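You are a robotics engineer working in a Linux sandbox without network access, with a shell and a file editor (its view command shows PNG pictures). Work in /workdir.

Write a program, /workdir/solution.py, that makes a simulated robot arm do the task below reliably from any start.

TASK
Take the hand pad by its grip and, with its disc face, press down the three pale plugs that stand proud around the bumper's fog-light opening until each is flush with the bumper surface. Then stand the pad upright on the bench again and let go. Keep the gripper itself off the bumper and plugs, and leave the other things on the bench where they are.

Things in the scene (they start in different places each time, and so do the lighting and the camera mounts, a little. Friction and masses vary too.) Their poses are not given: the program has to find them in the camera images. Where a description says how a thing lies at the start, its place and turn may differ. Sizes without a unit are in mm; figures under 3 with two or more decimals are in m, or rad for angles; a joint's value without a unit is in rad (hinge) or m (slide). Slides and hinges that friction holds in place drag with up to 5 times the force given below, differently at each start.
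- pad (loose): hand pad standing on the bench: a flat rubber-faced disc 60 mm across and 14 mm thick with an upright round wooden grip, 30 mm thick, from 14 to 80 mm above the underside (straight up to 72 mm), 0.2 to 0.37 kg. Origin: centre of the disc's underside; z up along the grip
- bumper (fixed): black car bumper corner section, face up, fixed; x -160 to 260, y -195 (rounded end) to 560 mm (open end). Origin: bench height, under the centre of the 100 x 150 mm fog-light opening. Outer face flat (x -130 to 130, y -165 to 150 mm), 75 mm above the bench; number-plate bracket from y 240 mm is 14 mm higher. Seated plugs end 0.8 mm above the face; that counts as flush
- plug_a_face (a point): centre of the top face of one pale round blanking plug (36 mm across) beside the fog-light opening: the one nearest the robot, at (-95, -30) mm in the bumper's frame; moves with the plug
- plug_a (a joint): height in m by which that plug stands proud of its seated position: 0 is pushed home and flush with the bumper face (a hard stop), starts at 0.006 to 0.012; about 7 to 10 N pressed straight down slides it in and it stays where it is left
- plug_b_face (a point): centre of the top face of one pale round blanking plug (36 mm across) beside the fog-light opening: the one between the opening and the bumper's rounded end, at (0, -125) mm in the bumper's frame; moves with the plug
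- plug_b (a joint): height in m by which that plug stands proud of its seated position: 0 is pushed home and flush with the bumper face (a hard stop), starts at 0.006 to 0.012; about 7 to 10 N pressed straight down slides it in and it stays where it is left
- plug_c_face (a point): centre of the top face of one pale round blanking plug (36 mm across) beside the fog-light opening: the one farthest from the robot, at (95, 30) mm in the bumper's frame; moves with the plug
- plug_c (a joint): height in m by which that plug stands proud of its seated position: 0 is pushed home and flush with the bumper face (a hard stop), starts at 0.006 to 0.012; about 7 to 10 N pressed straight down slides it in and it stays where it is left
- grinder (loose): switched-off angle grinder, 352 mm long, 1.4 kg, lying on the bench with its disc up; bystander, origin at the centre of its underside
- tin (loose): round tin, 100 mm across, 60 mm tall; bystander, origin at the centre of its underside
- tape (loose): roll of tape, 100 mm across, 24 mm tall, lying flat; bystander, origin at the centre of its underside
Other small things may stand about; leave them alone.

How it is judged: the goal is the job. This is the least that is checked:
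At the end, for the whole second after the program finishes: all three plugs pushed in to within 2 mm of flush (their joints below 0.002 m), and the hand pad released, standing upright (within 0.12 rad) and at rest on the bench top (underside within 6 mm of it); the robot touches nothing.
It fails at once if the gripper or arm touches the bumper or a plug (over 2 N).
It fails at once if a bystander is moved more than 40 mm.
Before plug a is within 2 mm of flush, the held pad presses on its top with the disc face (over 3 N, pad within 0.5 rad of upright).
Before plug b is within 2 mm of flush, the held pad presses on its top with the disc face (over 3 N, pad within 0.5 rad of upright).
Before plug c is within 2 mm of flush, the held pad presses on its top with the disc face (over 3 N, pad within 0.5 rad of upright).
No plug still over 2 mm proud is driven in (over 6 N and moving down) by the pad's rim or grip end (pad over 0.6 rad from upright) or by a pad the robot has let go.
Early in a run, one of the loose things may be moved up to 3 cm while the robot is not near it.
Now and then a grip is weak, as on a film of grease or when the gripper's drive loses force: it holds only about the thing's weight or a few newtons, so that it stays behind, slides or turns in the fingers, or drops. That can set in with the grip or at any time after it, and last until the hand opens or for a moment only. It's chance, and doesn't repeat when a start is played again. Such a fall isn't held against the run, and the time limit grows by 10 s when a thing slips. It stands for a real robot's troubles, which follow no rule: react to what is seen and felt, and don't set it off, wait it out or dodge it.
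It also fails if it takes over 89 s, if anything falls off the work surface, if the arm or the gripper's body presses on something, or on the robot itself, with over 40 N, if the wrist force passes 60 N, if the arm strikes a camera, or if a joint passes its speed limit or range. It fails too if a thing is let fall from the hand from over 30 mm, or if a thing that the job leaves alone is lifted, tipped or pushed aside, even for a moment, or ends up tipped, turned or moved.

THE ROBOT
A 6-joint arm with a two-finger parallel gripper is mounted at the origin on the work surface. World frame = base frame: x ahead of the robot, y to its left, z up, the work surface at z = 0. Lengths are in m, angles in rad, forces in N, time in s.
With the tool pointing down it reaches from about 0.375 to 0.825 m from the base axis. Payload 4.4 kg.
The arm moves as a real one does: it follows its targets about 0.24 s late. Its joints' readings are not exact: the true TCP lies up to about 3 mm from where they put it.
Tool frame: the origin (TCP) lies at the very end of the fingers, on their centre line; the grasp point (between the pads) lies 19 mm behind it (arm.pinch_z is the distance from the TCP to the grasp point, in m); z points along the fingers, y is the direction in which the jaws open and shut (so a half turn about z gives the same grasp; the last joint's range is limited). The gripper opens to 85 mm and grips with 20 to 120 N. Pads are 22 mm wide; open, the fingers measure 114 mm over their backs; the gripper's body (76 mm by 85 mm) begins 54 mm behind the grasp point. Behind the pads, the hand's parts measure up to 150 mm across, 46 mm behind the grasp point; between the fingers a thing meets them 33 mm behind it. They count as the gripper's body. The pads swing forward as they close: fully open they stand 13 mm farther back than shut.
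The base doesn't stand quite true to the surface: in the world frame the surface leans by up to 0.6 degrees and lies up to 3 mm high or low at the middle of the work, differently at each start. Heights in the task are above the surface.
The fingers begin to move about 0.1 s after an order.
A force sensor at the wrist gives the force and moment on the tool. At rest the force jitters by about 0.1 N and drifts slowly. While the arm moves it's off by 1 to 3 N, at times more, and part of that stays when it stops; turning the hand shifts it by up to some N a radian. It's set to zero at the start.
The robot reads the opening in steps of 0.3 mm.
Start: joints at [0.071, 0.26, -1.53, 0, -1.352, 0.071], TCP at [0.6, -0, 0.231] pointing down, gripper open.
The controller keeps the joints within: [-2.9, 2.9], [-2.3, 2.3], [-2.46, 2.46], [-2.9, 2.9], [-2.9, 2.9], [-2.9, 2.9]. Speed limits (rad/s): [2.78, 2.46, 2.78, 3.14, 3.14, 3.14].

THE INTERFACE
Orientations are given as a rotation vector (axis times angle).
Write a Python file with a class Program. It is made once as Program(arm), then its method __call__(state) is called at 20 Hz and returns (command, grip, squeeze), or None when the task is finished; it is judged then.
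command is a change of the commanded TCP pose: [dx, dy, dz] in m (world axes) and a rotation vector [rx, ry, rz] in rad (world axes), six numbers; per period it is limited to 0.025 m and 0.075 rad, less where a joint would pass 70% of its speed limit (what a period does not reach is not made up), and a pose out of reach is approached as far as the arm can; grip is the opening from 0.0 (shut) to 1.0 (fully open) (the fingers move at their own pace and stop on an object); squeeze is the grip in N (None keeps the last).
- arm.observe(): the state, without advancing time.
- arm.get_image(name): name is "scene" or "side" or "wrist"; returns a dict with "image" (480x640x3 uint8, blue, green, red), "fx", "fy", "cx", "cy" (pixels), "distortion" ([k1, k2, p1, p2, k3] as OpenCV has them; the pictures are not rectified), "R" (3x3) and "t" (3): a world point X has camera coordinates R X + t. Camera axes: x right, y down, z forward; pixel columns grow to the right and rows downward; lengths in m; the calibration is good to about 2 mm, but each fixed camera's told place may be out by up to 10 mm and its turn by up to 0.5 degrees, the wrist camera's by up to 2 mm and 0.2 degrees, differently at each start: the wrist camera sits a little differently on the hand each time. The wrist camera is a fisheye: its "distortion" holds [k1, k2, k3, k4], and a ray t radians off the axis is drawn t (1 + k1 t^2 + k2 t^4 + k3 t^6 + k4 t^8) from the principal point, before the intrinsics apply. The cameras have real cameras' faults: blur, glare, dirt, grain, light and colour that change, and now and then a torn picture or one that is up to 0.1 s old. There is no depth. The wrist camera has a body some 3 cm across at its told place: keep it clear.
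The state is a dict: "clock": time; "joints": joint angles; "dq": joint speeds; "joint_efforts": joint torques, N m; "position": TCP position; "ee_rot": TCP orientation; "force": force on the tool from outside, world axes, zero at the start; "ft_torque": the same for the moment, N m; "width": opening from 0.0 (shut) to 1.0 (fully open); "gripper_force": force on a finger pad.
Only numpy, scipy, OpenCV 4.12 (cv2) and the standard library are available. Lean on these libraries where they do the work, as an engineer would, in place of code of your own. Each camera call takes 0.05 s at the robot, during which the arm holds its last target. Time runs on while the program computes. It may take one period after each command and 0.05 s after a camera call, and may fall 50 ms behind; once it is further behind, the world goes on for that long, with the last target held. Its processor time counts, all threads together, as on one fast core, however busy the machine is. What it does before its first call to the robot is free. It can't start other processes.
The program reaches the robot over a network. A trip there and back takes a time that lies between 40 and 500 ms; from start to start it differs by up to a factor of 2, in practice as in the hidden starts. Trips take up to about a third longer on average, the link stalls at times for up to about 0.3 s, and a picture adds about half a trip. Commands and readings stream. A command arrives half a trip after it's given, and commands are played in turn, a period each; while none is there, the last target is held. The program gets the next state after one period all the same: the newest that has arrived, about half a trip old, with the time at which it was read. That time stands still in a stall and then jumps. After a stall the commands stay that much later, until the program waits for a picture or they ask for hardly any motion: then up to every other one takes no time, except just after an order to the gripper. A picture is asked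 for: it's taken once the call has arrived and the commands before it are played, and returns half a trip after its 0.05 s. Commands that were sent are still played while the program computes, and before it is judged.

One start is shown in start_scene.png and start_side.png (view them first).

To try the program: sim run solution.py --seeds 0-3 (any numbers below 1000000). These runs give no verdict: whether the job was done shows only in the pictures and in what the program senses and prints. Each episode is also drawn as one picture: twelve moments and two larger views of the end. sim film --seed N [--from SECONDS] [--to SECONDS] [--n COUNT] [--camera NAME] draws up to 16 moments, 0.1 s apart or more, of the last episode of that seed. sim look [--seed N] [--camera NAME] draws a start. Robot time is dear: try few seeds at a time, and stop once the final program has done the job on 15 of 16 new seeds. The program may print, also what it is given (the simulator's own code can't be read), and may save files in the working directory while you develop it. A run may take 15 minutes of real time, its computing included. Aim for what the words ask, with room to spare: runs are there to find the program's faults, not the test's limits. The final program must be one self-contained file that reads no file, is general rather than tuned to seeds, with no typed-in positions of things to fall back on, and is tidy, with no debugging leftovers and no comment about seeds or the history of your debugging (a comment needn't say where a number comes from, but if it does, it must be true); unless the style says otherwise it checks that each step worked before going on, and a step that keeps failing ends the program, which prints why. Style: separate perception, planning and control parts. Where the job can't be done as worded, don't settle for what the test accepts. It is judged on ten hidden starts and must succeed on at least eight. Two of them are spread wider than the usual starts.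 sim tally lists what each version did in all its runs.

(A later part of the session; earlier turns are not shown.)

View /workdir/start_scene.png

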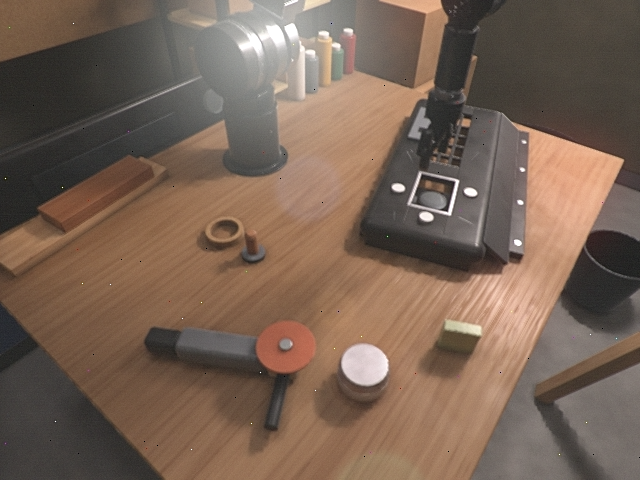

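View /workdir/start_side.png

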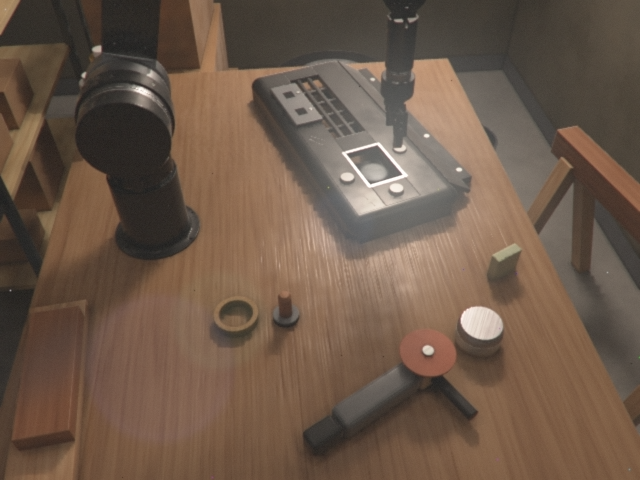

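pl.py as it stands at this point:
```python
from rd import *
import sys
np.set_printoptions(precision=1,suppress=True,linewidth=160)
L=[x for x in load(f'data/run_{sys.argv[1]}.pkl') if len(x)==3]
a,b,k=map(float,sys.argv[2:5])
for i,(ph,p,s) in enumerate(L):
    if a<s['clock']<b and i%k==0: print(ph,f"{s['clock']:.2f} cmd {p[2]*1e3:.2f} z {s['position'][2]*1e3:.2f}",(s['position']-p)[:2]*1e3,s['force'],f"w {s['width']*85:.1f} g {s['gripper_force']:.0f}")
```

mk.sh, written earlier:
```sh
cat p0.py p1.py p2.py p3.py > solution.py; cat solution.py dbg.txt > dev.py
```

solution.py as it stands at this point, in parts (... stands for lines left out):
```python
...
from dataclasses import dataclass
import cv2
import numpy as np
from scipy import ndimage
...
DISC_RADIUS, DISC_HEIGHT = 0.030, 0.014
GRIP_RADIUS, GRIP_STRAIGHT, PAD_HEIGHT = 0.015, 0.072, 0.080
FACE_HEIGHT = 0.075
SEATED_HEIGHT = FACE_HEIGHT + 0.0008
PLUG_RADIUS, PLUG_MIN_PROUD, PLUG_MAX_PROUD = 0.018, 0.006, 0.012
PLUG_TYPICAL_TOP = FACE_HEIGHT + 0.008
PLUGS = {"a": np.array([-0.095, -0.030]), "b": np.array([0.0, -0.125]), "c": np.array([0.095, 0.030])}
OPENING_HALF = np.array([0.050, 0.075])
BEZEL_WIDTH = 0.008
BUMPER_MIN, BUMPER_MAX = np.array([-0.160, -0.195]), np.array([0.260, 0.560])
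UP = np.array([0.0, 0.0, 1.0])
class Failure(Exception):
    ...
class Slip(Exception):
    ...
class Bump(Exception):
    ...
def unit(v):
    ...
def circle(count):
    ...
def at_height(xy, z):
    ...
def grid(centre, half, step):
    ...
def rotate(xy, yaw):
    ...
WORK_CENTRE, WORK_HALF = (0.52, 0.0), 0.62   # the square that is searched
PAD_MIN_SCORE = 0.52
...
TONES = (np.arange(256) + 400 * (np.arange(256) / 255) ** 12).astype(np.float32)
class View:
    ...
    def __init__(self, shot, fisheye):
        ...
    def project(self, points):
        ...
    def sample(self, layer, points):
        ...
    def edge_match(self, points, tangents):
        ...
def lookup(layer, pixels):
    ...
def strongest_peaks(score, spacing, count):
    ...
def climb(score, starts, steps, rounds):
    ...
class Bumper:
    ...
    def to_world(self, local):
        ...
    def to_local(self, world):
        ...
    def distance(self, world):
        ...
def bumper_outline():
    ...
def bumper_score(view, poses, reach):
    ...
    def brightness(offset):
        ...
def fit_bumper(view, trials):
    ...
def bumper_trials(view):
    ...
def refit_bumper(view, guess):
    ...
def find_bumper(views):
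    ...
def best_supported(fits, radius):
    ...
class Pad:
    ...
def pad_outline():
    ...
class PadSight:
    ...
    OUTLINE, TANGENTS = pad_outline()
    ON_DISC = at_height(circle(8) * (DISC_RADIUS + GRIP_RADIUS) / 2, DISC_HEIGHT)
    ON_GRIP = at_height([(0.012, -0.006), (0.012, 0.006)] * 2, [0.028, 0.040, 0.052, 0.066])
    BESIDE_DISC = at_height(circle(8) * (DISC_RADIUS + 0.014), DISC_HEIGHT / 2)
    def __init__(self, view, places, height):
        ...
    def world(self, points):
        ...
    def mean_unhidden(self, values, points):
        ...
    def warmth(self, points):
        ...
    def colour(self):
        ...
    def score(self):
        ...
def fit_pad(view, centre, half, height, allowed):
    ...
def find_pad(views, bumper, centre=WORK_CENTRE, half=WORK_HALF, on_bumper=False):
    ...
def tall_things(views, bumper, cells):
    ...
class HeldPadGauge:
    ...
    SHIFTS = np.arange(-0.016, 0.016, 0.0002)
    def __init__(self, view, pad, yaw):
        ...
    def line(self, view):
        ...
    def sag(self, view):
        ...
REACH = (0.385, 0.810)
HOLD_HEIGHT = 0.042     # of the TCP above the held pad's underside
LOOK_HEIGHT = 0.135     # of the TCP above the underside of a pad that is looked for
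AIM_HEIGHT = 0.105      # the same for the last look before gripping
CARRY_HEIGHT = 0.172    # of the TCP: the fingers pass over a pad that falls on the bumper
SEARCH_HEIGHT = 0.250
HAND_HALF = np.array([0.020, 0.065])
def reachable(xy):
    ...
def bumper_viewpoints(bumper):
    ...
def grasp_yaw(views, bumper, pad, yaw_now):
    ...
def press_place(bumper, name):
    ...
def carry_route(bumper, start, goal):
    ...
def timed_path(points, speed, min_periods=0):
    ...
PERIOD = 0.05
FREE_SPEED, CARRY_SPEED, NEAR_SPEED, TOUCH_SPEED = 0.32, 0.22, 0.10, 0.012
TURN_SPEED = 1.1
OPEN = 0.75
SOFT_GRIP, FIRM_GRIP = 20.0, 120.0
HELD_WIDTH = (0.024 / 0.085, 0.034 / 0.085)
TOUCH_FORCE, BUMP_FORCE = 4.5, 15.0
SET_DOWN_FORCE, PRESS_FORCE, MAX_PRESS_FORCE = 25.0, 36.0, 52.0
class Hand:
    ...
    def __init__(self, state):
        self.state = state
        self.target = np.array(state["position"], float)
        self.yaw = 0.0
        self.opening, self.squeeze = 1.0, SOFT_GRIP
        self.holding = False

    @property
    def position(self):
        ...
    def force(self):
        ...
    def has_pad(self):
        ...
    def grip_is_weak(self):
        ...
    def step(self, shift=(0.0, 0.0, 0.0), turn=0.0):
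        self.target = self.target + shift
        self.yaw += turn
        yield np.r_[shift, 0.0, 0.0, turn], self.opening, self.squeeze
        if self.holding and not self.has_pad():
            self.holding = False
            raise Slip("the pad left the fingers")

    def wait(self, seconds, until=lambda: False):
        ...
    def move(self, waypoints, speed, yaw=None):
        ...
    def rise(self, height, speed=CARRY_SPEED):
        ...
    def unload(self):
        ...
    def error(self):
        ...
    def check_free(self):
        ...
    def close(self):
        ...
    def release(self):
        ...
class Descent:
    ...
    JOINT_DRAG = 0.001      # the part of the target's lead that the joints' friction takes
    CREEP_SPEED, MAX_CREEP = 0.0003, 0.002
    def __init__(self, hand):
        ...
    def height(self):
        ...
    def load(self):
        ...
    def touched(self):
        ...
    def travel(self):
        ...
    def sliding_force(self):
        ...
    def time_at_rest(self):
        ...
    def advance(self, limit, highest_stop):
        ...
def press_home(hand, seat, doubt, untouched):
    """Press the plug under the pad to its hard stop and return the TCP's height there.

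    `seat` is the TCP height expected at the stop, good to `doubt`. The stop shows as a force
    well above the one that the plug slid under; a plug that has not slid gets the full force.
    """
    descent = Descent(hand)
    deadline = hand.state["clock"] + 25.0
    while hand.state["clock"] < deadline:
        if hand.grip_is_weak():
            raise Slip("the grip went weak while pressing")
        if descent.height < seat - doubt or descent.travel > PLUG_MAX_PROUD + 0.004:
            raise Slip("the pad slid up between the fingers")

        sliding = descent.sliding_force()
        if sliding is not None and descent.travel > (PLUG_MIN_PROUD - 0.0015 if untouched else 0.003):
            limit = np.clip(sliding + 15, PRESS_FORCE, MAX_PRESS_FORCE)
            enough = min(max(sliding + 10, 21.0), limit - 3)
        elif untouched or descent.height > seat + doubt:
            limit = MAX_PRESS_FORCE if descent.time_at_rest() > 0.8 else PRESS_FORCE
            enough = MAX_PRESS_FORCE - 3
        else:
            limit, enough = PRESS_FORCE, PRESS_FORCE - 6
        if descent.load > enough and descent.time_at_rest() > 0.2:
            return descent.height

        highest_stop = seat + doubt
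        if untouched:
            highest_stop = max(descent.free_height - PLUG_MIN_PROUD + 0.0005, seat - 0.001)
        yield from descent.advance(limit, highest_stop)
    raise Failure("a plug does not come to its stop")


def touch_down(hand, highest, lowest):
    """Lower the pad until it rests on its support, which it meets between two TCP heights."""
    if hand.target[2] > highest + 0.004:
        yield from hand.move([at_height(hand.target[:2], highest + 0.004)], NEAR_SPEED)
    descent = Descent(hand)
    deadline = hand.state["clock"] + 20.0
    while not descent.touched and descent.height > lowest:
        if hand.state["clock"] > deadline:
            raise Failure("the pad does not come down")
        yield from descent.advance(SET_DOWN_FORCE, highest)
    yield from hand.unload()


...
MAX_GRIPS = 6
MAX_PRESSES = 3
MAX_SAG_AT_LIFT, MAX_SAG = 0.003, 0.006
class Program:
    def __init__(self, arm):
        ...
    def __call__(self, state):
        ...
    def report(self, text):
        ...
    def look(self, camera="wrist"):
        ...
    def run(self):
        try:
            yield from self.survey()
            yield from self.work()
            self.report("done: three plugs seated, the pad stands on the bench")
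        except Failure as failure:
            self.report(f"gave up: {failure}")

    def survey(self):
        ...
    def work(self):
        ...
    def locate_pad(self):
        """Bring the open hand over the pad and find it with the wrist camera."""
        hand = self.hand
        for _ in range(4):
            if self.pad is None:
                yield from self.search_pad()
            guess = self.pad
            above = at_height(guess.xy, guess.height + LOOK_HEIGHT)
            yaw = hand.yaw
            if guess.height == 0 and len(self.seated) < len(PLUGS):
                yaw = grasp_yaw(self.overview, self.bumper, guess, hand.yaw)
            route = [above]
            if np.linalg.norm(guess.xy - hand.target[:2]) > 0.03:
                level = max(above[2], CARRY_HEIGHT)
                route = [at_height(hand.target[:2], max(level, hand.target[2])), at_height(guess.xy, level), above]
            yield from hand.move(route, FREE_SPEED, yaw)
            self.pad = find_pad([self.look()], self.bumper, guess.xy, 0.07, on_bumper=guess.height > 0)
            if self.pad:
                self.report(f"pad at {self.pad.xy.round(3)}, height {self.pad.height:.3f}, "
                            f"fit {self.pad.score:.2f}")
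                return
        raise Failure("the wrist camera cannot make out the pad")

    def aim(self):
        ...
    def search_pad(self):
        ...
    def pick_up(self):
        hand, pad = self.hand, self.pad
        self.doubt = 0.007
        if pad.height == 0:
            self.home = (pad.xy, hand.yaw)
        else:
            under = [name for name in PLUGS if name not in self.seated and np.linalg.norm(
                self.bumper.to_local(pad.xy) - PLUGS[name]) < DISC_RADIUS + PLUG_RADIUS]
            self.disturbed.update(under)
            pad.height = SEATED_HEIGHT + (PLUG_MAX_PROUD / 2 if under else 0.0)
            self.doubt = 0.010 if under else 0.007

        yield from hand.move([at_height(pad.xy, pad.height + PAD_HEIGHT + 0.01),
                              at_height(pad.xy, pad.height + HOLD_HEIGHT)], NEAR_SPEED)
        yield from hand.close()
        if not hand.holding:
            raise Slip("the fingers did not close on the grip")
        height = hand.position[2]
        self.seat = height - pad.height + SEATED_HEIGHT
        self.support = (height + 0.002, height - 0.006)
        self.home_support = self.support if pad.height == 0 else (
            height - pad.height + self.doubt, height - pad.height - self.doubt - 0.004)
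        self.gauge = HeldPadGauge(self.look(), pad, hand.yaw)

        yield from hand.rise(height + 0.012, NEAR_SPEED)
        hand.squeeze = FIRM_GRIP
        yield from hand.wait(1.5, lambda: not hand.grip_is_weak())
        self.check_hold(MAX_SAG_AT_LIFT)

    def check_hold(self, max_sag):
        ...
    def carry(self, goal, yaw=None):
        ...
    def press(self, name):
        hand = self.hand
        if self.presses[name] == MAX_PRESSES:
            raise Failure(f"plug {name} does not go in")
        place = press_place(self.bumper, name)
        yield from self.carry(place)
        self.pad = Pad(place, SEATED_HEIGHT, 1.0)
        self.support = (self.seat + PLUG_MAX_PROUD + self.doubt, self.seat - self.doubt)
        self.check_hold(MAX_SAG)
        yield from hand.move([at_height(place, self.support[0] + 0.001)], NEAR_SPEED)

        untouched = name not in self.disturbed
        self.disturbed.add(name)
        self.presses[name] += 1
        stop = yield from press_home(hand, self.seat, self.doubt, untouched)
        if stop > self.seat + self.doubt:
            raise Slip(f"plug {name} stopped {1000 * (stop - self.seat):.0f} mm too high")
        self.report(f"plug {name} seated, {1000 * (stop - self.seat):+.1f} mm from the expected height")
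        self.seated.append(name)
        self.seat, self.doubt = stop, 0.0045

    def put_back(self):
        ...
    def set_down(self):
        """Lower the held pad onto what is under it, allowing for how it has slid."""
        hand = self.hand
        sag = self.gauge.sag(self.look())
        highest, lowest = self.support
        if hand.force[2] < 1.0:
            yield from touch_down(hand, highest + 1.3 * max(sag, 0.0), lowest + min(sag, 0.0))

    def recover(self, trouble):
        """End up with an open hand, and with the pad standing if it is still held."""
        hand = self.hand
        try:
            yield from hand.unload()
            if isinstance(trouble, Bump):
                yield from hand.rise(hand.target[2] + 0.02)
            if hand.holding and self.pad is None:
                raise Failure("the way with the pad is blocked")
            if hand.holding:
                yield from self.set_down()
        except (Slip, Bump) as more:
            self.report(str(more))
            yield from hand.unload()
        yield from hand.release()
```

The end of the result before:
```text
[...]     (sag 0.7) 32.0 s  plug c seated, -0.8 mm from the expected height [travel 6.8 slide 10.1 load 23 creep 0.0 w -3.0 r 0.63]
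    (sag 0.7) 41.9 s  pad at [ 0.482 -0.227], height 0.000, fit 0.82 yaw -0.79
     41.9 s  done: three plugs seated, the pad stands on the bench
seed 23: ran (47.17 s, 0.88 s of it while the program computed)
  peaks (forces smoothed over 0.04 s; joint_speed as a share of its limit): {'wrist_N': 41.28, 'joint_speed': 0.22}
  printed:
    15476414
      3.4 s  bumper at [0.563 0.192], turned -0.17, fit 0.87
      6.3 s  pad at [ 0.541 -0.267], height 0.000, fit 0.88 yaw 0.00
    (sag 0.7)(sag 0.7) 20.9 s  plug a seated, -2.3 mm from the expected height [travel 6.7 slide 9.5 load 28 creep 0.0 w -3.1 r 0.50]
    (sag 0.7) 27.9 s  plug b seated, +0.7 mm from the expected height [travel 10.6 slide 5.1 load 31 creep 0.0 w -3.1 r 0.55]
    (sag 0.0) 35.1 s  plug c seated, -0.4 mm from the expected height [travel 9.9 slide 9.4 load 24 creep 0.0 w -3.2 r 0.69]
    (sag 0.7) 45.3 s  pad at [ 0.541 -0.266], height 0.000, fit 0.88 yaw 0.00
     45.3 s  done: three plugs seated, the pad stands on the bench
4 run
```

```bash
cd /workdir; python3 pl.py 15352952 33.5 50.5 5; ls -t pics | head -5; cp $(ls -t pics/film_*_22.png | head -1) m.png
```

View /workdir/m.png

```text
 33.66 cmd 118.89 z 118.89 [0.1 0.5] [-0.4  0.3 -0.1] w 63.7 g 0
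 33.88 cmd 118.89 z 118.69 [0.5 0.1] [ 0.1 -0.1  0. ] w 63.7 g 0
 34.16 cmd 118.89 z 118.65 [0.5 0.1] [-0.3  0.3  0. ] w 34.5 g 0
 34.73 cmd 121.25 z 118.64 [0.4 0. ] [-0.8  0.2 -0.9] w 29.2 g 20
 34.98 cmd 130.68 z 118.64 [0.4 0. ] [-0.7  0.2 -0.9] w 29.2 g 20
 35.23 cmd 130.68 z 121.40 [-3.5 -0.2] [-0.5 -0.1 -3.6] w 28.3 g 56
 35.48 cmd 130.68 z 130.63 [0. 0.] [-0.   0.3 -2.9] w 28.3 g 56
 35.73 cmd 130.68 z 131.59 [0.4 0. ] [-0.3  0.4 -3. ] w 28.3 g 56
 35.98 cmd 130.68 z 131.59 [ 0.2 -0.4] [-0.5  0.3 -3.2] w 28.3 g 56
 36.23 cmd 130.68 z 131.59 [ 0.2 -0.4] [-0.5  0.4 -3. ] w 28.3 g 56
 36.33 cmd 130.68 z 131.95 [ 0.7 -0.4] [-0.3  0.7 -3.5] w 28.3 g 56
 37.05 cmd 130.77 z 132.29 [ 1.2 -0.4] [-0.5  0.2 -3. ] w 28.3 g 56
 37.30 cmd 128.32 z 131.61 [ 0.9 -0.4] [-0.4 -0.  -3.1] w 28.3 g 56
 37.56 cmd 125.32 z 131.57 [ 0.8 -0.4] [-0.3 -0.1 -3. ] w 28.3 g 56
 37.80 cmd 124.72 z 130.00 [ 0.1 -0.4] [-0.5 -0.3 -3.2] w 28.3 g 56
 38.05 cmd 124.72 z 127.71 [1.9 0.1] [-0.5 -0.2 -3.5] w 28.3 g 56
 38.31 cmd 123.46 z 125.47 [ 0.2 -0. ] [-0.7  0.1 -3.3] w 28.3 g 56
 38.55 cmd 123.42 z 125.45 [0.7 0. ] [-0.5 -0.  -3.3] w 28.3 g 56
 38.81 cmd 121.95 z 123.95 [-0. -0.] [-0.6 -0.  -3.3] w 28.3 g 56
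 39.05 cmd 121.45 z 123.47 [-0. -0.] [-0.7 -0.3 -2.9] w 28.3 g 56
 39.30 cmd 120.91 z 122.91 [0.7 0. ] [-0.2 -0.  -3. ] w 28.3 g 56
 39.56 cmd 119.61 z 121.61 [-0.1 -0. ] [-0.5  0.2 -3.3] w 28.3 g 56
 39.79 cmd 119.33 z 121.36 [ 0.2 -0. ] [-0.5  0.1 -3.3] w 28.3 g 56
 40.06 cmd 119.66 z 120.44 [0.6 0.2] [-0.4 -1.7  6.7] w 28.3 g 57
 40.31 cmd 119.66 z 120.26 [0.7 0.4] [-2.1 -1.2  5.3] w 28.3 g 58
 40.56 cmd 121.35 z 120.25 [0.7 0.4] [-0.7 -0.1 -0. ] w 58.7 g 0
 40.81 cmd 155.11 z 119.57 [-0.2  0.4] [-0.5  0.2 -0.3] w 63.7 g 0
 41.02 cmd 200.67 z 119.96 [-2.5  0.2] [ 0.3  0.4 -0.1] w 63.7 g 0
 41.31 cmd 210.80 z 160.42 [-2.3  0.3] [-0.5  0.5  0.8] w 63.7 g 0
 41.56 cmd 210.80 z 200.54 [0.8 0.4] [-0.4 -0.1  0.5] w 63.7 g 0
 41.81 cmd 210.80 z 208.70 [-0.1  0.4] [-0.9  0.2 -0. ] w 63.7 g 0
 42.35 cmd 201.53 z 211.07 [-0.1 -0.6] [-1.   0.2  0.5] w 63.7 g 0
 42.59 cmd 183.93 z 211.55 [-0.4 -1.6] [-0.9  0.2  0.4] w 63.7 g 0
 42.87 cmd 183.00 z 204.69 [ 4.4 -1.4] [0.4 0.  0.7] w 63.7 g 0
 43.12 cmd 183.00 z 184.41 [-1.1 -0.9] [-0.7 -0.  -0.3] w 63.7 g 0
 43.67 cmd 179.90 z 182.76 [-0.  -0.2] [-0.3  0.3  0.3] w 63.7 g 0
 43.92 cmd 164.37 z 182.46 [-0.1 -0.1] [-0.4  0.  -0.3] w 63.7 g 0
 44.17 cmd 141.09 z 179.30 [1.4 0.1] [-0.4  0.7  0.4] w 63.7 g 0
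 44.42 cmd 122.97 z 161.73 [1.3 0.1] [-0.1 -0.4  0. ] w 63.7 g 0
 44.67 cmd 117.80 z 136.62 [-0.5 -0. ] [-0.7  0.4 -0.5] w 63.7 g 0
 44.92 cmd 117.80 z 122.87 [-0.1  0. ] [-0.7  0.3 -0.2] w 63.7 g 0
 45.17 cmd 119.46 z 119.46 [0.5 0. ] [-0.5  0.   0.2] w 63.7 g 0
 45.42 cmd 119.46 z 118.98 [0.6 0. ] [-0.6  0.   0.3] w 63.7 g 0
 45.67 cmd 119.46 z 118.89 [0.6 0. ] [-0.5 -0.   0.2] w 33.2 g 0
 46.27 cmd 121.74 z 118.84 [0.5 0.2] [-1.1 -0.1 -0.6] w 29.2 g 20
 46.52 cmd 130.84 z 118.87 [-0.5  0.2] [0.3 0.2 0.1] w 29.2 g 20
 46.75 cmd 130.84 z 120.87 [-3.9 -0. ] [-0.7  0.5 -2.7] w 29.2 g 22
 47.00 cmd 130.84 z 130.94 [0.4 0.2] [-1.   0.3 -1.5] w 28.9 g 22
 47.27 cmd 130.84 z 131.80 [0.4 0.2] [-0.   0.4 -1.8] w 28.9 g 22
 47.52 cmd 130.84 z 131.81 [0.3 0.2] [-0.1  0.3 -1.8] w 28.9 g 22
 47.77 cmd 130.84 z 131.80 [0.3 0.2] [ 0.   0.2 -1.7] w 28.9 g 22
 48.02 cmd 130.84 z 131.99 [0.6 0.1] [-0.7  0.3 -2.2] w 28.9 g 22
 48.57 cmd 130.11 z 132.43 [1.1 0.1] [-1.   0.3  1.8] w 28.9 g 22
 48.83 cmd 131.04 z 131.67 [0.8 0.1] [-0.   0.9  2.6] w 28.9 g 23
 49.08 cmd 131.04 z 131.42 [0.7 0.1] [-0.5  0.2  0.6] w 34.8 g 0
 49.34 cmd 141.68 z 131.42 [0.7 0.1] [-0.5  0.2  0.4] w 63.7 g 0
 49.56 cmd 184.21 z 131.43 [0.2 0.1] [-0.5  0.3  0.1] w 63.7 g 0
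 49.83 cmd 210.80 z 137.96 [-3.9 -0.1] [-0.8  0.5 -0.7] w 63.7 g 0
 50.08 cmd 210.80 z 178.09 [0.7 0.1] [-0.5  0.3  0.3] w 63.7 g 0
 50.33 cmd 210.80 z 207.45 [2.5 0.2] [-0.2 -0.1  0.6] w 63.7 g 0
film_36_23.png
film_36_22.png
film_36_21.png
film_36_20.png
film_32_12.png
```

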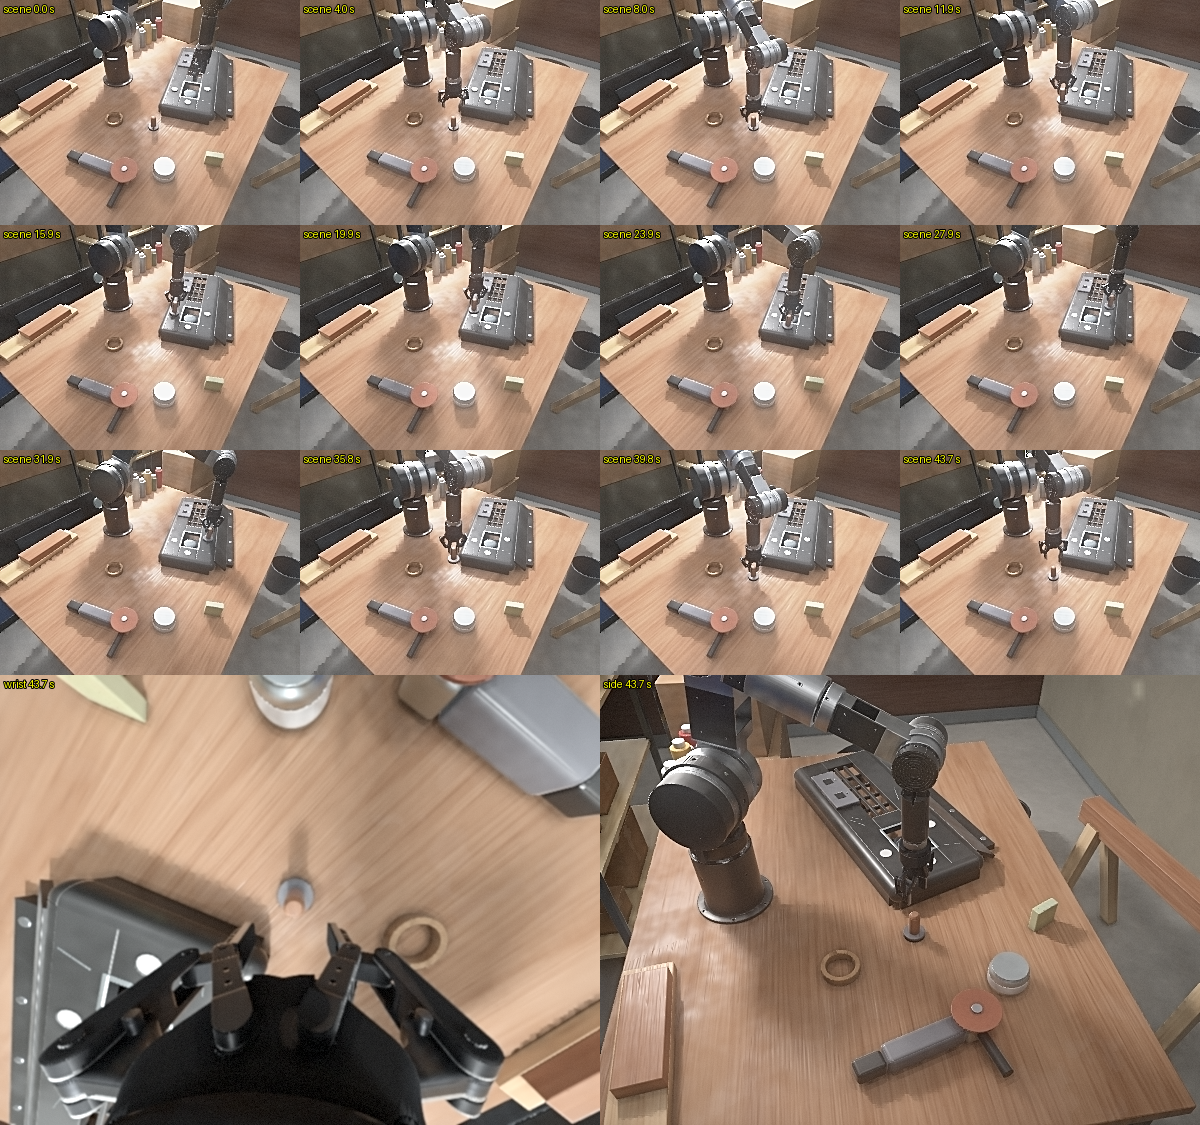

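```bash
cd /workdir; python3 - <<'E'
s=open('p2.py').read()
s=s.replace('''        self.holding = False
        self.opening, self.squeeze = OPEN, SOFT_GRIP
''','''        self.holding = False
        yield from self.unload()
        self.opening, self.squeeze = OPEN, SOFT_GRIP
''')
s=s.replace('''        yield from descent.advance(SET_DOWN_FORCE, highest)
    yield from hand.unload()
''','''        yield from descent.advance(SET_DOWN_FORCE, highest)
''')
s=s.replace("to its hard stop and return the TCP's height there.","to its hard stop; returns the finished descent.").replace("            return descent.height\n","            return descent\n")
open('p2.py','w').write(s)
s=open('p3.py').read()
s=s.replace("except Failure as failure:","except (Failure, Bump) as failure:")
s=s.replace('''            self.report(str(more))
            yield from hand.unload()
''','''            self.report(str(more))
''')
s=s.replace("lowest + min(sag, 0.0))","lowest)")
s=s.replace('''        self.home_support = self.support if pad.height == 0 else (
            height - pad.height + self.doubt, height - pad.height - self.doubt - 0.004)
''','''        on_bench = height - pad.height
        self.home_support = (on_bench + (0.002 if pad.height == 0 else self.doubt), on_bench - 0.011)
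''')
s=s.replace('''            route = [above]
            if np.linalg.norm(guess.xy - hand.target[:2]) > 0.03:
                level = max(above[2], CARRY_HEIGHT)
                route = [at_height(hand.target[:2], max(level, hand.target[2])), at_height(guess.xy, level), above]
            yield from hand.move(route, FREE_SPEED, yaw)
''','''            level = above[2]
            if np.linalg.norm(guess.xy - hand.target[:2]) > 0.03:
                level = max(level, CARRY_HEIGHT)
            yield from hand.rise(level)
            yield from hand.move([at_height(guess.xy, level), above], FREE_SPEED, yaw)
''')
s=s.replace('''        stop = yield from press_home(hand, self.seat, self.doubt, untouched)
''','''        descent = yield from press_home(hand, self.seat, self.doubt, untouched)
        stop = descent.height
''')
s=s.replace('''f"plug {name} seated, {1000 * (stop - self.seat):+.1f} mm from the expected height")''','''f"plug {name} went in {1000 * descent.travel:.1f} mm and stopped under {descent.load:.0f} N, "
                    f"{1000 * (stop - self.seat):+.1f} mm from the expected height")''')
open('p3.py','w').write(s)
E
sh mk.sh; sed -n '/--- planning/,$p' solution.py; awk 'length>120' solution.py
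```

```text
# --------------------------------------------------------------------------- planning

REACH = (0.385, 0.810)
HOLD_HEIGHT = 0.042     # of the TCP above the held pad's underside
LOOK_HEIGHT = 0.135     # of the TCP above the underside of a pad that is looked for
AIM_HEIGHT = 0.105      # the same for the last look before gripping
CARRY_HEIGHT = 0.172    # of the TCP: the fingers pass over a pad that falls on the bumper
SEARCH_HEIGHT = 0.250
HAND_HALF = np.array([0.020, 0.065])


def reachable(xy):
    return unit(xy) * np.clip(np.linalg.norm(xy), *REACH)


def bumper_viewpoints(bumper):
    """TCP places that show all plugs past the fingers, each with the glare somewhere else."""
    offsets = [(-0.08, -0.08), (-0.10, 0.08), (-0.02, -0.02)]
    return [at_height(reachable(bumper.xy + offset), SEARCH_HEIGHT) for offset in offsets]


def grasp_yaw(views, bumper, pad, yaw_now):
    """The turn of the hand that keeps the fingers farthest from tall neighbours."""
    cells = grid(pad.xy, 0.13, 0.005)
    near = cells[tall_things(views, bumper, cells)] - pad.xy
    near = near[np.linalg.norm(near, axis=1) > DISC_RADIUS + 0.025]
    yaws = np.radians(np.arange(-90, 91, 15))
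    local = rotate(near, -yaws[:, None])
    gaps = np.linalg.norm(np.maximum(abs(local) - HAND_HALF, 0), axis=-1)
    crowding = np.exp(-gaps / 0.012).sum(axis=1)
    return yaws[np.argmin(crowding + 1.5 * abs(yaws - yaw_now))]


def press_place(bumper, name):
    """Over the plug, a little to the side away from the bezel."""
    return bumper.to_world(PLUGS[name] + 0.002 * unit(PLUGS[name]))


def carry_route(bumper, start, goal):
    """Waypoints at carrying height that take the pad round the opening, not over it."""
    lane = PLUGS["b"][1]
    ends = bumper.to_local([start, goal])
    corners = [(np.clip(x, PLUGS["a"][0], PLUGS["c"][0]), lane)
               for x, y in ends if y > lane + 0.03]
    places = [reachable(bumper.to_world(corner)) for corner in corners]
    return list(at_height([*places, goal], CARRY_HEIGHT))


def timed_path(points, speed, min_periods=0):
    """One position a period along a polyline, with a soft start, stop and corners."""
    points = np.array(points)
    along = np.r_[0, np.cumsum(np.linalg.norm(np.diff(points, axis=0), axis=1))]
    periods = max(int(np.ceil(along[-1] / speed / PERIOD)), min_periods, 1)
    stations = np.linspace(0, along[-1], periods + 1)
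    path = np.stack([np.interp(stations, along, column) for column in points.T], axis=1)
    ramp = 4 if along[-1] > 0.05 else 2
    path = np.pad(path, ((ramp, ramp), (0, 0)), mode="edge")
    return ndimage.uniform_filter1d(path, 2 * ramp + 1, axis=0, mode="nearest")[1:]


# --------------------------------------------------------------------------- control

PERIOD = 0.05
FREE_SPEED, CARRY_SPEED, NEAR_SPEED, TOUCH_SPEED = 0.32, 0.22, 0.10, 0.012
TURN_SPEED = 1.1
OPEN = 0.75
SOFT_GRIP, FIRM_GRIP = 20.0, 120.0
HELD_WIDTH = (0.024 / 0.085, 0.034 / 0.085)
TOUCH_FORCE, BUMP_FORCE = 4.5, 15.0
SET_DOWN_FORCE, PRESS_FORCE, MAX_PRESS_FORCE = 25.0, 36.0, 52.0


class Hand:
    """Motions of the arm and gripper, written as generators of one command a period."""

    def __init__(self, state):
        self.state = state
        self.target = np.array(state["position"], float)
        self.yaw = 0.0
        self.opening, self.squeeze = 1.0, SOFT_GRIP
        self.holding = False

    @property
    def position(self):
        return np.asarray(self.state["position"])

    @property
    def force(self):
        return np.asarray(self.state["force"])

    def has_pad(self):
        return HELD_WIDTH[0] < self.state["width"] < HELD_WIDTH[1]

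    def grip_is_weak(self):
        return self.state["gripper_force"] < 0.7 * self.squeeze

    def step(self, shift=(0.0, 0.0, 0.0), turn=0.0):
        self.target = self.target + shift
        self.yaw += turn
        yield np.r_[shift, 0.0, 0.0, turn], self.opening, self.squeeze
        if self.holding and not self.has_pad():
            self.holding = False
            raise Slip("the pad left the fingers")

    def wait(self, seconds, until=lambda: False):
        for _ in range(round(seconds / PERIOD)):
            if until():
                return
            yield from self.step()

    def move(self, waypoints, speed, yaw=None):
        """Follow the waypoints through free space and wait for the arm to arrive."""
        turn = 0.0 if yaw is None else yaw - self.yaw
        path = timed_path([self.target, *waypoints], speed, int(abs(turn) / TURN_SPEED / PERIOD))
        for point in path:
            yield from self.step(point - self.target, turn / len(path))
            self.check_free()
        for _ in range(round(2.5 / PERIOD)):
            if self.error() < 0.003 and np.abs(self.state["dq"]).max() < 0.02:
                return
            yield from self.step()
            self.check_free()
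        if self.error() > 0.006:
            raise Failure(f"the arm cannot reach {np.round(self.target, 3)}")

    def rise(self, height, speed=CARRY_SPEED):
        """Go straight up, out of any contact."""
        if height > self.target[2]:
            for point in timed_path([self.target, at_height(self.target[:2], height)], speed):
                yield from self.step(point - self.target)
        yield from self.wait(1.0, lambda: np.linalg.norm(self.force) < BUMP_FORCE / 2)

    def unload(self):
        """Take the target back up to where the hand is, so that it no longer pushes."""
        yield from self.step(max(self.position[2] - self.target[2] - 0.001, 0.0) * UP)

    def error(self):
        return np.linalg.norm(self.target - self.position)

    def check_free(self):
        if np.linalg.norm(self.force) > BUMP_FORCE:
            raise Bump("the hand met something on its way")

    def close(self):
        """Grip softly, since the closing fingers push the pad down on its support."""
        self.opening, self.squeeze = 0.0, SOFT_GRIP
        yield from self.step((self.position[2] - self.target[2]) * UP)
        yield from self.wait(2.0, lambda: self.state["gripper_force"] > SOFT_GRIP / 2
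                             and self.state["width"] < HELD_WIDTH[1])
        yield from self.wait(0.15)
        self.holding = self.has_pad()

    def release(self):
        self.holding = False
        yield from self.unload()
        self.opening, self.squeeze = OPEN, SOFT_GRIP
        yield from self.wait(2.0, lambda: self.state["width"] > OPEN - 0.1)
        if self.state["width"] < OPEN - 0.1:
            raise Failure("the gripper does not open")


class Descent:
    """Lowers the held pad so that the force stays under a limit despite the loop's delay.

    The arm acts as a spring between its target and the hand. Keeping the target only so far
    below the last height read bounds the force, however late the readings come.
    """

    JOINT_DRAG = 0.001      # the part of the target's lead that the joints' friction takes
    CREEP_SPEED, MAX_CREEP = 0.0003, 0.002

    def __init__(self, hand):
        self.hand = hand
        self.hanging = hand.force[2]
        self.stiffness = 30e3 * (0.44 / np.linalg.norm(hand.target[:2])) ** 1.7
        self.creep = 0.0                        # more lead, for an arm that sticks
        self.free_height = self.height          # the last height read before contact
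        self.readings = []                      # (time, height, force) since contact

    @property
    def height(self):
        return self.hand.position[2]

    @property
    def load(self):
        return np.linalg.norm(self.hand.force)

    @property
    def touched(self):
        return bool(self.readings)

    @property
    def travel(self):
        return self.free_height - self.height

    def sliding_force(self):
        """The greatest force that the hand has got past on its way down."""
        return max((force for _, z, force in self.readings if z > self.height + 0.001), default=None)

    def time_at_rest(self):
        times = [time for time, z, _ in self.readings if z < self.height + 0.0003]
        return times[-1] - times[0] if times else 0.0

    def advance(self, limit, highest_stop):
        """One period down; no hard stop lies above the TCP height `highest_stop`."""
        hand = self.hand
        lead = self.JOINT_DRAG + (limit - self.hanging) / self.stiffness + self.creep
        drop = np.clip(hand.target[2] - (min(self.height, highest_stop) - lead), 0.0, TOUCH_SPEED * PERIOD)
        if self.load > limit + 3:
            drop = -0.0001
        elif self.load < limit - 3 and (self.time_at_rest() > 1.2 or not self.touched and drop < 1e-5):
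            self.creep = min(self.creep + self.CREEP_SPEED * PERIOD, self.MAX_CREEP)
        before = self.height
        yield from hand.step(-drop * UP)
        self.creep = max(self.creep - max(before - self.height, 0.0) / 3, 0.0)

        if self.touched or hand.force[2] - self.hanging > TOUCH_FORCE:
            self.readings.append((hand.state["clock"], self.height, self.load))
        else:
            self.free_height = self.height


def press_home(hand, seat, doubt, untouched):
    """Press the plug under the pad to its hard stop; returns the finished descent.

    `seat` is the TCP height expected at the stop, good to `doubt`. The stop shows as a force
    well above the one that the plug slid under; a plug that has not slid gets the full force.
    """
    descent = Descent(hand)
    deadline = hand.state["clock"] + 25.0
    while hand.state["clock"] < deadline:
        if hand.grip_is_weak():
            raise Slip("the grip went weak while pressing")
        if descent.height < seat - doubt or descent.travel > PLUG_MAX_PROUD + 0.004:
            raise Slip("the pad slid up between the fingers")

        sliding = descent.sliding_force()
        if sliding is not None and descent.travel > (PLUG_MIN_PROUD - 0.0015 if untouched else 0.003):
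            limit = np.clip(sliding + 15, PRESS_FORCE, MAX_PRESS_FORCE)
            enough = min(max(sliding + 10, 21.0), limit - 3)
        elif untouched or descent.height > seat + doubt:
            limit = MAX_PRESS_FORCE if descent.time_at_rest() > 0.8 else PRESS_FORCE
            enough = MAX_PRESS_FORCE - 3
        else:
            limit, enough = PRESS_FORCE, PRESS_FORCE - 6
        if descent.load > enough and descent.time_at_rest() > 0.2:
            return descent

        highest_stop = seat + doubt
        if untouched:
            highest_stop = max(descent.free_height - PLUG_MIN_PROUD + 0.0005, seat - 0.001)
        yield from descent.advance(limit, highest_stop)
    raise Failure("a plug does not come to its stop")


def touch_down(hand, highest, lowest):
    """Lower the pad until it rests on its support, which it meets between two TCP heights."""
    if hand.target[2] > highest + 0.004:
        yield from hand.move([at_height(hand.target[:2], highest + 0.004)], NEAR_SPEED)
    descent = Descent(hand)
    deadline = hand.state["clock"] + 20.0
    while not descent.touched and descent.height > lowest:
        if hand.state["clock"] > deadline:
            raise Failure("the pad does not come down")
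        yield from descent.advance(SET_DOWN_FORCE, highest)


# --------------------------------------------------------------------------- task

MAX_GRIPS = 6
MAX_PRESSES = 3
MAX_SAG_AT_LIFT, MAX_SAG = 0.003, 0.006


class Program:
    def __init__(self, arm):
        self.arm = arm
        self.hand = None
        self.steps = self.run()
        self.overview = []
        self.bumper = None
        self.pad = None             # where the pad stands, or would if it were set down
        self.home = None            # its place on the bench and the hand's yaw there
        self.support = None         # TCP heights between which the held pad meets what is under it
        self.home_support = None
        self.gauge = None
        self.seat = None            # TCP height with the held pad on a seated plug
        self.doubt = None           # how far off that may be
        self.presses = dict.fromkeys(PLUGS, 0)
        self.disturbed = set()      # plugs that may be partly in already
        self.seated = []

    def __call__(self, state):
        if self.hand is None:
            self.hand = Hand(state)
        self.hand.state = state
        return next(self.steps, None)

    def report(self, text):
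        print(f"{self.hand.state['clock']:5.1f} s  {text}")

    def look(self, camera="wrist"):
        return View(self.arm.get_image(camera), fisheye=camera == "wrist")

    def run(self):
        try:
            yield from self.survey()
            yield from self.work()
            self.report("done: three plugs seated, the pad stands on the bench")
        except (Failure, Bump) as failure:
            self.report(f"gave up: {failure}")

    def survey(self):
        """Find the bumper exactly and the pad roughly."""
        for _ in range(3):
            self.overview = [self.look("scene"), self.look("side"), self.look()]
            rough = find_bumper(self.overview)
            if rough and rough.score > 0.35:
                self.pad = find_pad(self.overview, rough)
                if self.pad:
                    break
        else:
            raise Failure("cannot see both the bumper and the pad")

        fits = [refit_bumper(self.overview[-1], rough)]
        for viewpoint in bumper_viewpoints(rough):
            if fits[-1].score > 0.65:
                break
            yield from self.hand.move([viewpoint], FREE_SPEED)
            fits.append(refit_bumper(self.look(), rough))
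            if sum(fit.score > 0.4 for fit in fits) >= 2:
                break
        self.bumper = best_supported(fits, 0.006)
        if self.bumper.score < 0.3:
            raise Failure("the wrist camera cannot make out the plugs")
        self.report(f"bumper at {self.bumper.xy.round(3)}, turned {self.bumper.yaw:.2f}, "
                    f"fit {self.bumper.score:.2f}")

    def work(self):
        """Do what is left of the job, gripping the pad anew after every slip."""
        for _ in range(MAX_GRIPS):
            try:
                yield from self.locate_pad()
                if len(self.seated) == len(PLUGS) and self.pad.height == 0:
                    return
                yield from self.aim()
                yield from self.pick_up()
                for name in PLUGS:
                    if name not in self.seated:
                        yield from self.press(name)
                yield from self.put_back()
            except (Slip, Bump) as trouble:
                self.report(str(trouble))
                yield from self.recover(trouble)
        raise Failure("the pad keeps slipping")

    def locate_pad(self):
        """Bring the open hand over the pad and find it with the wrist camera."""
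        hand = self.hand
        for _ in range(4):
            if self.pad is None:
                yield from self.search_pad()
            guess = self.pad
            above = at_height(guess.xy, guess.height + LOOK_HEIGHT)
            yaw = hand.yaw
            if guess.height == 0 and len(self.seated) < len(PLUGS):
                yaw = grasp_yaw(self.overview, self.bumper, guess, hand.yaw)
            level = above[2]
            if np.linalg.norm(guess.xy - hand.target[:2]) > 0.03:
                level = max(level, CARRY_HEIGHT)
            yield from hand.rise(level)
            yield from hand.move([at_height(guess.xy, level), above], FREE_SPEED, yaw)
            self.pad = find_pad([self.look()], self.bumper, guess.xy, 0.07, on_bumper=guess.height > 0)
            if self.pad:
                self.report(f"pad at {self.pad.xy.round(3)}, height {self.pad.height:.3f}, "
                            f"fit {self.pad.score:.2f}")
                return
        raise Failure("the wrist camera cannot make out the pad")

    def aim(self):
        """Centre the hand just over the pad, until two pictures in a row agree on its place."""
        self.hand.opening = OPEN
        for _ in range(4):
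            last = self.pad
            yield from self.hand.move([at_height(last.xy, last.height + AIM_HEIGHT)], NEAR_SPEED)
            self.pad = find_pad([self.look()], self.bumper, last.xy, 0.05, on_bumper=last.height > 0)
            if self.pad is None:
                yield from self.locate_pad()
            elif np.linalg.norm(self.pad.xy - last.xy) < 0.004:
                return
        raise Failure("cannot fix the pad's place")

    def search_pad(self):
        """Look for a pad that fell, near the hand first and then everywhere."""
        hand = self.hand
        yield from hand.move([at_height(hand.target[:2], SEARCH_HEIGHT)], FREE_SPEED)
        wrist = self.look()
        self.pad = find_pad([wrist], self.bumper, hand.target[:2], 0.19, on_bumper=True)
        if self.pad is None or self.pad.score < 0.65:
            self.overview = [self.look("scene"), self.look("side"), wrist]
            self.pad = find_pad(self.overview, self.bumper, on_bumper=True)
        if self.pad is None:
            raise Failure("the pad is nowhere to be seen standing; it may have fallen over")

    def pick_up(self):
        hand, pad = self.hand, self.pad
        self.doubt = 0.007
        if pad.height == 0:
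            self.home = (pad.xy, hand.yaw)
        else:
            under = [name for name in PLUGS if name not in self.seated and np.linalg.norm(
                self.bumper.to_local(pad.xy) - PLUGS[name]) < DISC_RADIUS + PLUG_RADIUS]
            self.disturbed.update(under)
            pad.height = SEATED_HEIGHT + (PLUG_MAX_PROUD / 2 if under else 0.0)
            self.doubt = 0.010 if under else 0.007

        yield from hand.move([at_height(pad.xy, pad.height + PAD_HEIGHT + 0.01),
                              at_height(pad.xy, pad.height + HOLD_HEIGHT)], NEAR_SPEED)
        yield from hand.close()
        if not hand.holding:
            raise Slip("the fingers did not close on the grip")
        height = hand.position[2]
        self.seat = height - pad.height + SEATED_HEIGHT
        self.support = (height + 0.002, height - 0.006)
        on_bench = height - pad.height
        self.home_support = (on_bench + (0.002 if pad.height == 0 else self.doubt), on_bench - 0.011)
        self.gauge = HeldPadGauge(self.look(), pad, hand.yaw)

        yield from hand.rise(height + 0.012, NEAR_SPEED)
        hand.squeeze = FIRM_GRIP
        yield from hand.wait(1.5, lambda: not hand.grip_is_weak())
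        self.check_hold(MAX_SAG_AT_LIFT)

    def check_hold(self, max_sag):
        if self.hand.grip_is_weak():
            raise Slip("the grip is weak")
        sag = self.gauge.sag(self.look())
        if abs(sag) > max_sag:
            raise Slip(f"the pad has moved in the fingers, as if by {1000 * sag:.0f} mm")

    def carry(self, goal, yaw=None):
        hand = self.hand
        yield from hand.rise(CARRY_HEIGHT)
        if hand.grip_is_weak():
            raise Slip("the grip went weak while lifting")
        self.pad = None
        yield from hand.move(carry_route(self.bumper, hand.target[:2], goal), CARRY_SPEED, yaw)

    def press(self, name):
        hand = self.hand
        if self.presses[name] == MAX_PRESSES:
            raise Failure(f"plug {name} does not go in")
        place = press_place(self.bumper, name)
        yield from self.carry(place)
        self.pad = Pad(place, SEATED_HEIGHT, 1.0)
        self.support = (self.seat + PLUG_MAX_PROUD + self.doubt, self.seat - self.doubt)
        self.check_hold(MAX_SAG)
        yield from hand.move([at_height(place, self.support[0] + 0.001)], NEAR_SPEED)

        untouched = name not in self.disturbed
        self.disturbed.add(name)
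        self.presses[name] += 1
        descent = yield from press_home(hand, self.seat, self.doubt, untouched)
        stop = descent.height
        if stop > self.seat + self.doubt:
            raise Slip(f"plug {name} stopped {1000 * (stop - self.seat):.0f} mm too high")
        self.report(f"plug {name} went in {1000 * descent.travel:.1f} mm and stopped under {descent.load:.0f} N, "
                    f"{1000 * (stop - self.seat):+.1f} mm from the expected height")
        self.seated.append(name)
        self.seat, self.doubt = stop, 0.0045

    def put_back(self):
        place, yaw = self.home
        yield from self.carry(place, yaw)
        self.pad, self.support = Pad(place, 0.0, 1.0), self.home_support
        yield from self.set_down()
        yield from self.hand.release()

    def set_down(self):
        """Lower the held pad onto what is under it, allowing for how it has slid."""
        hand = self.hand
        sag = self.gauge.sag(self.look())
        highest, lowest = self.support
        if hand.force[2] < 1.0:
            yield from touch_down(hand, highest + 1.3 * max(sag, 0.0), lowest)

    def recover(self, trouble):
        """End up with an open hand, and with the pad standing if it is still held."""
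        hand = self.hand
        try:
            yield from hand.unload()
            if isinstance(trouble, Bump):
                yield from hand.rise(hand.target[2] + 0.02)
            if hand.holding and self.pad is None:
                raise Failure("the way with the pad is blocked")
            if hand.holding:
                yield from self.set_down()
        except (Slip, Bump) as more:
            self.report(str(more))
        yield from hand.release()
```

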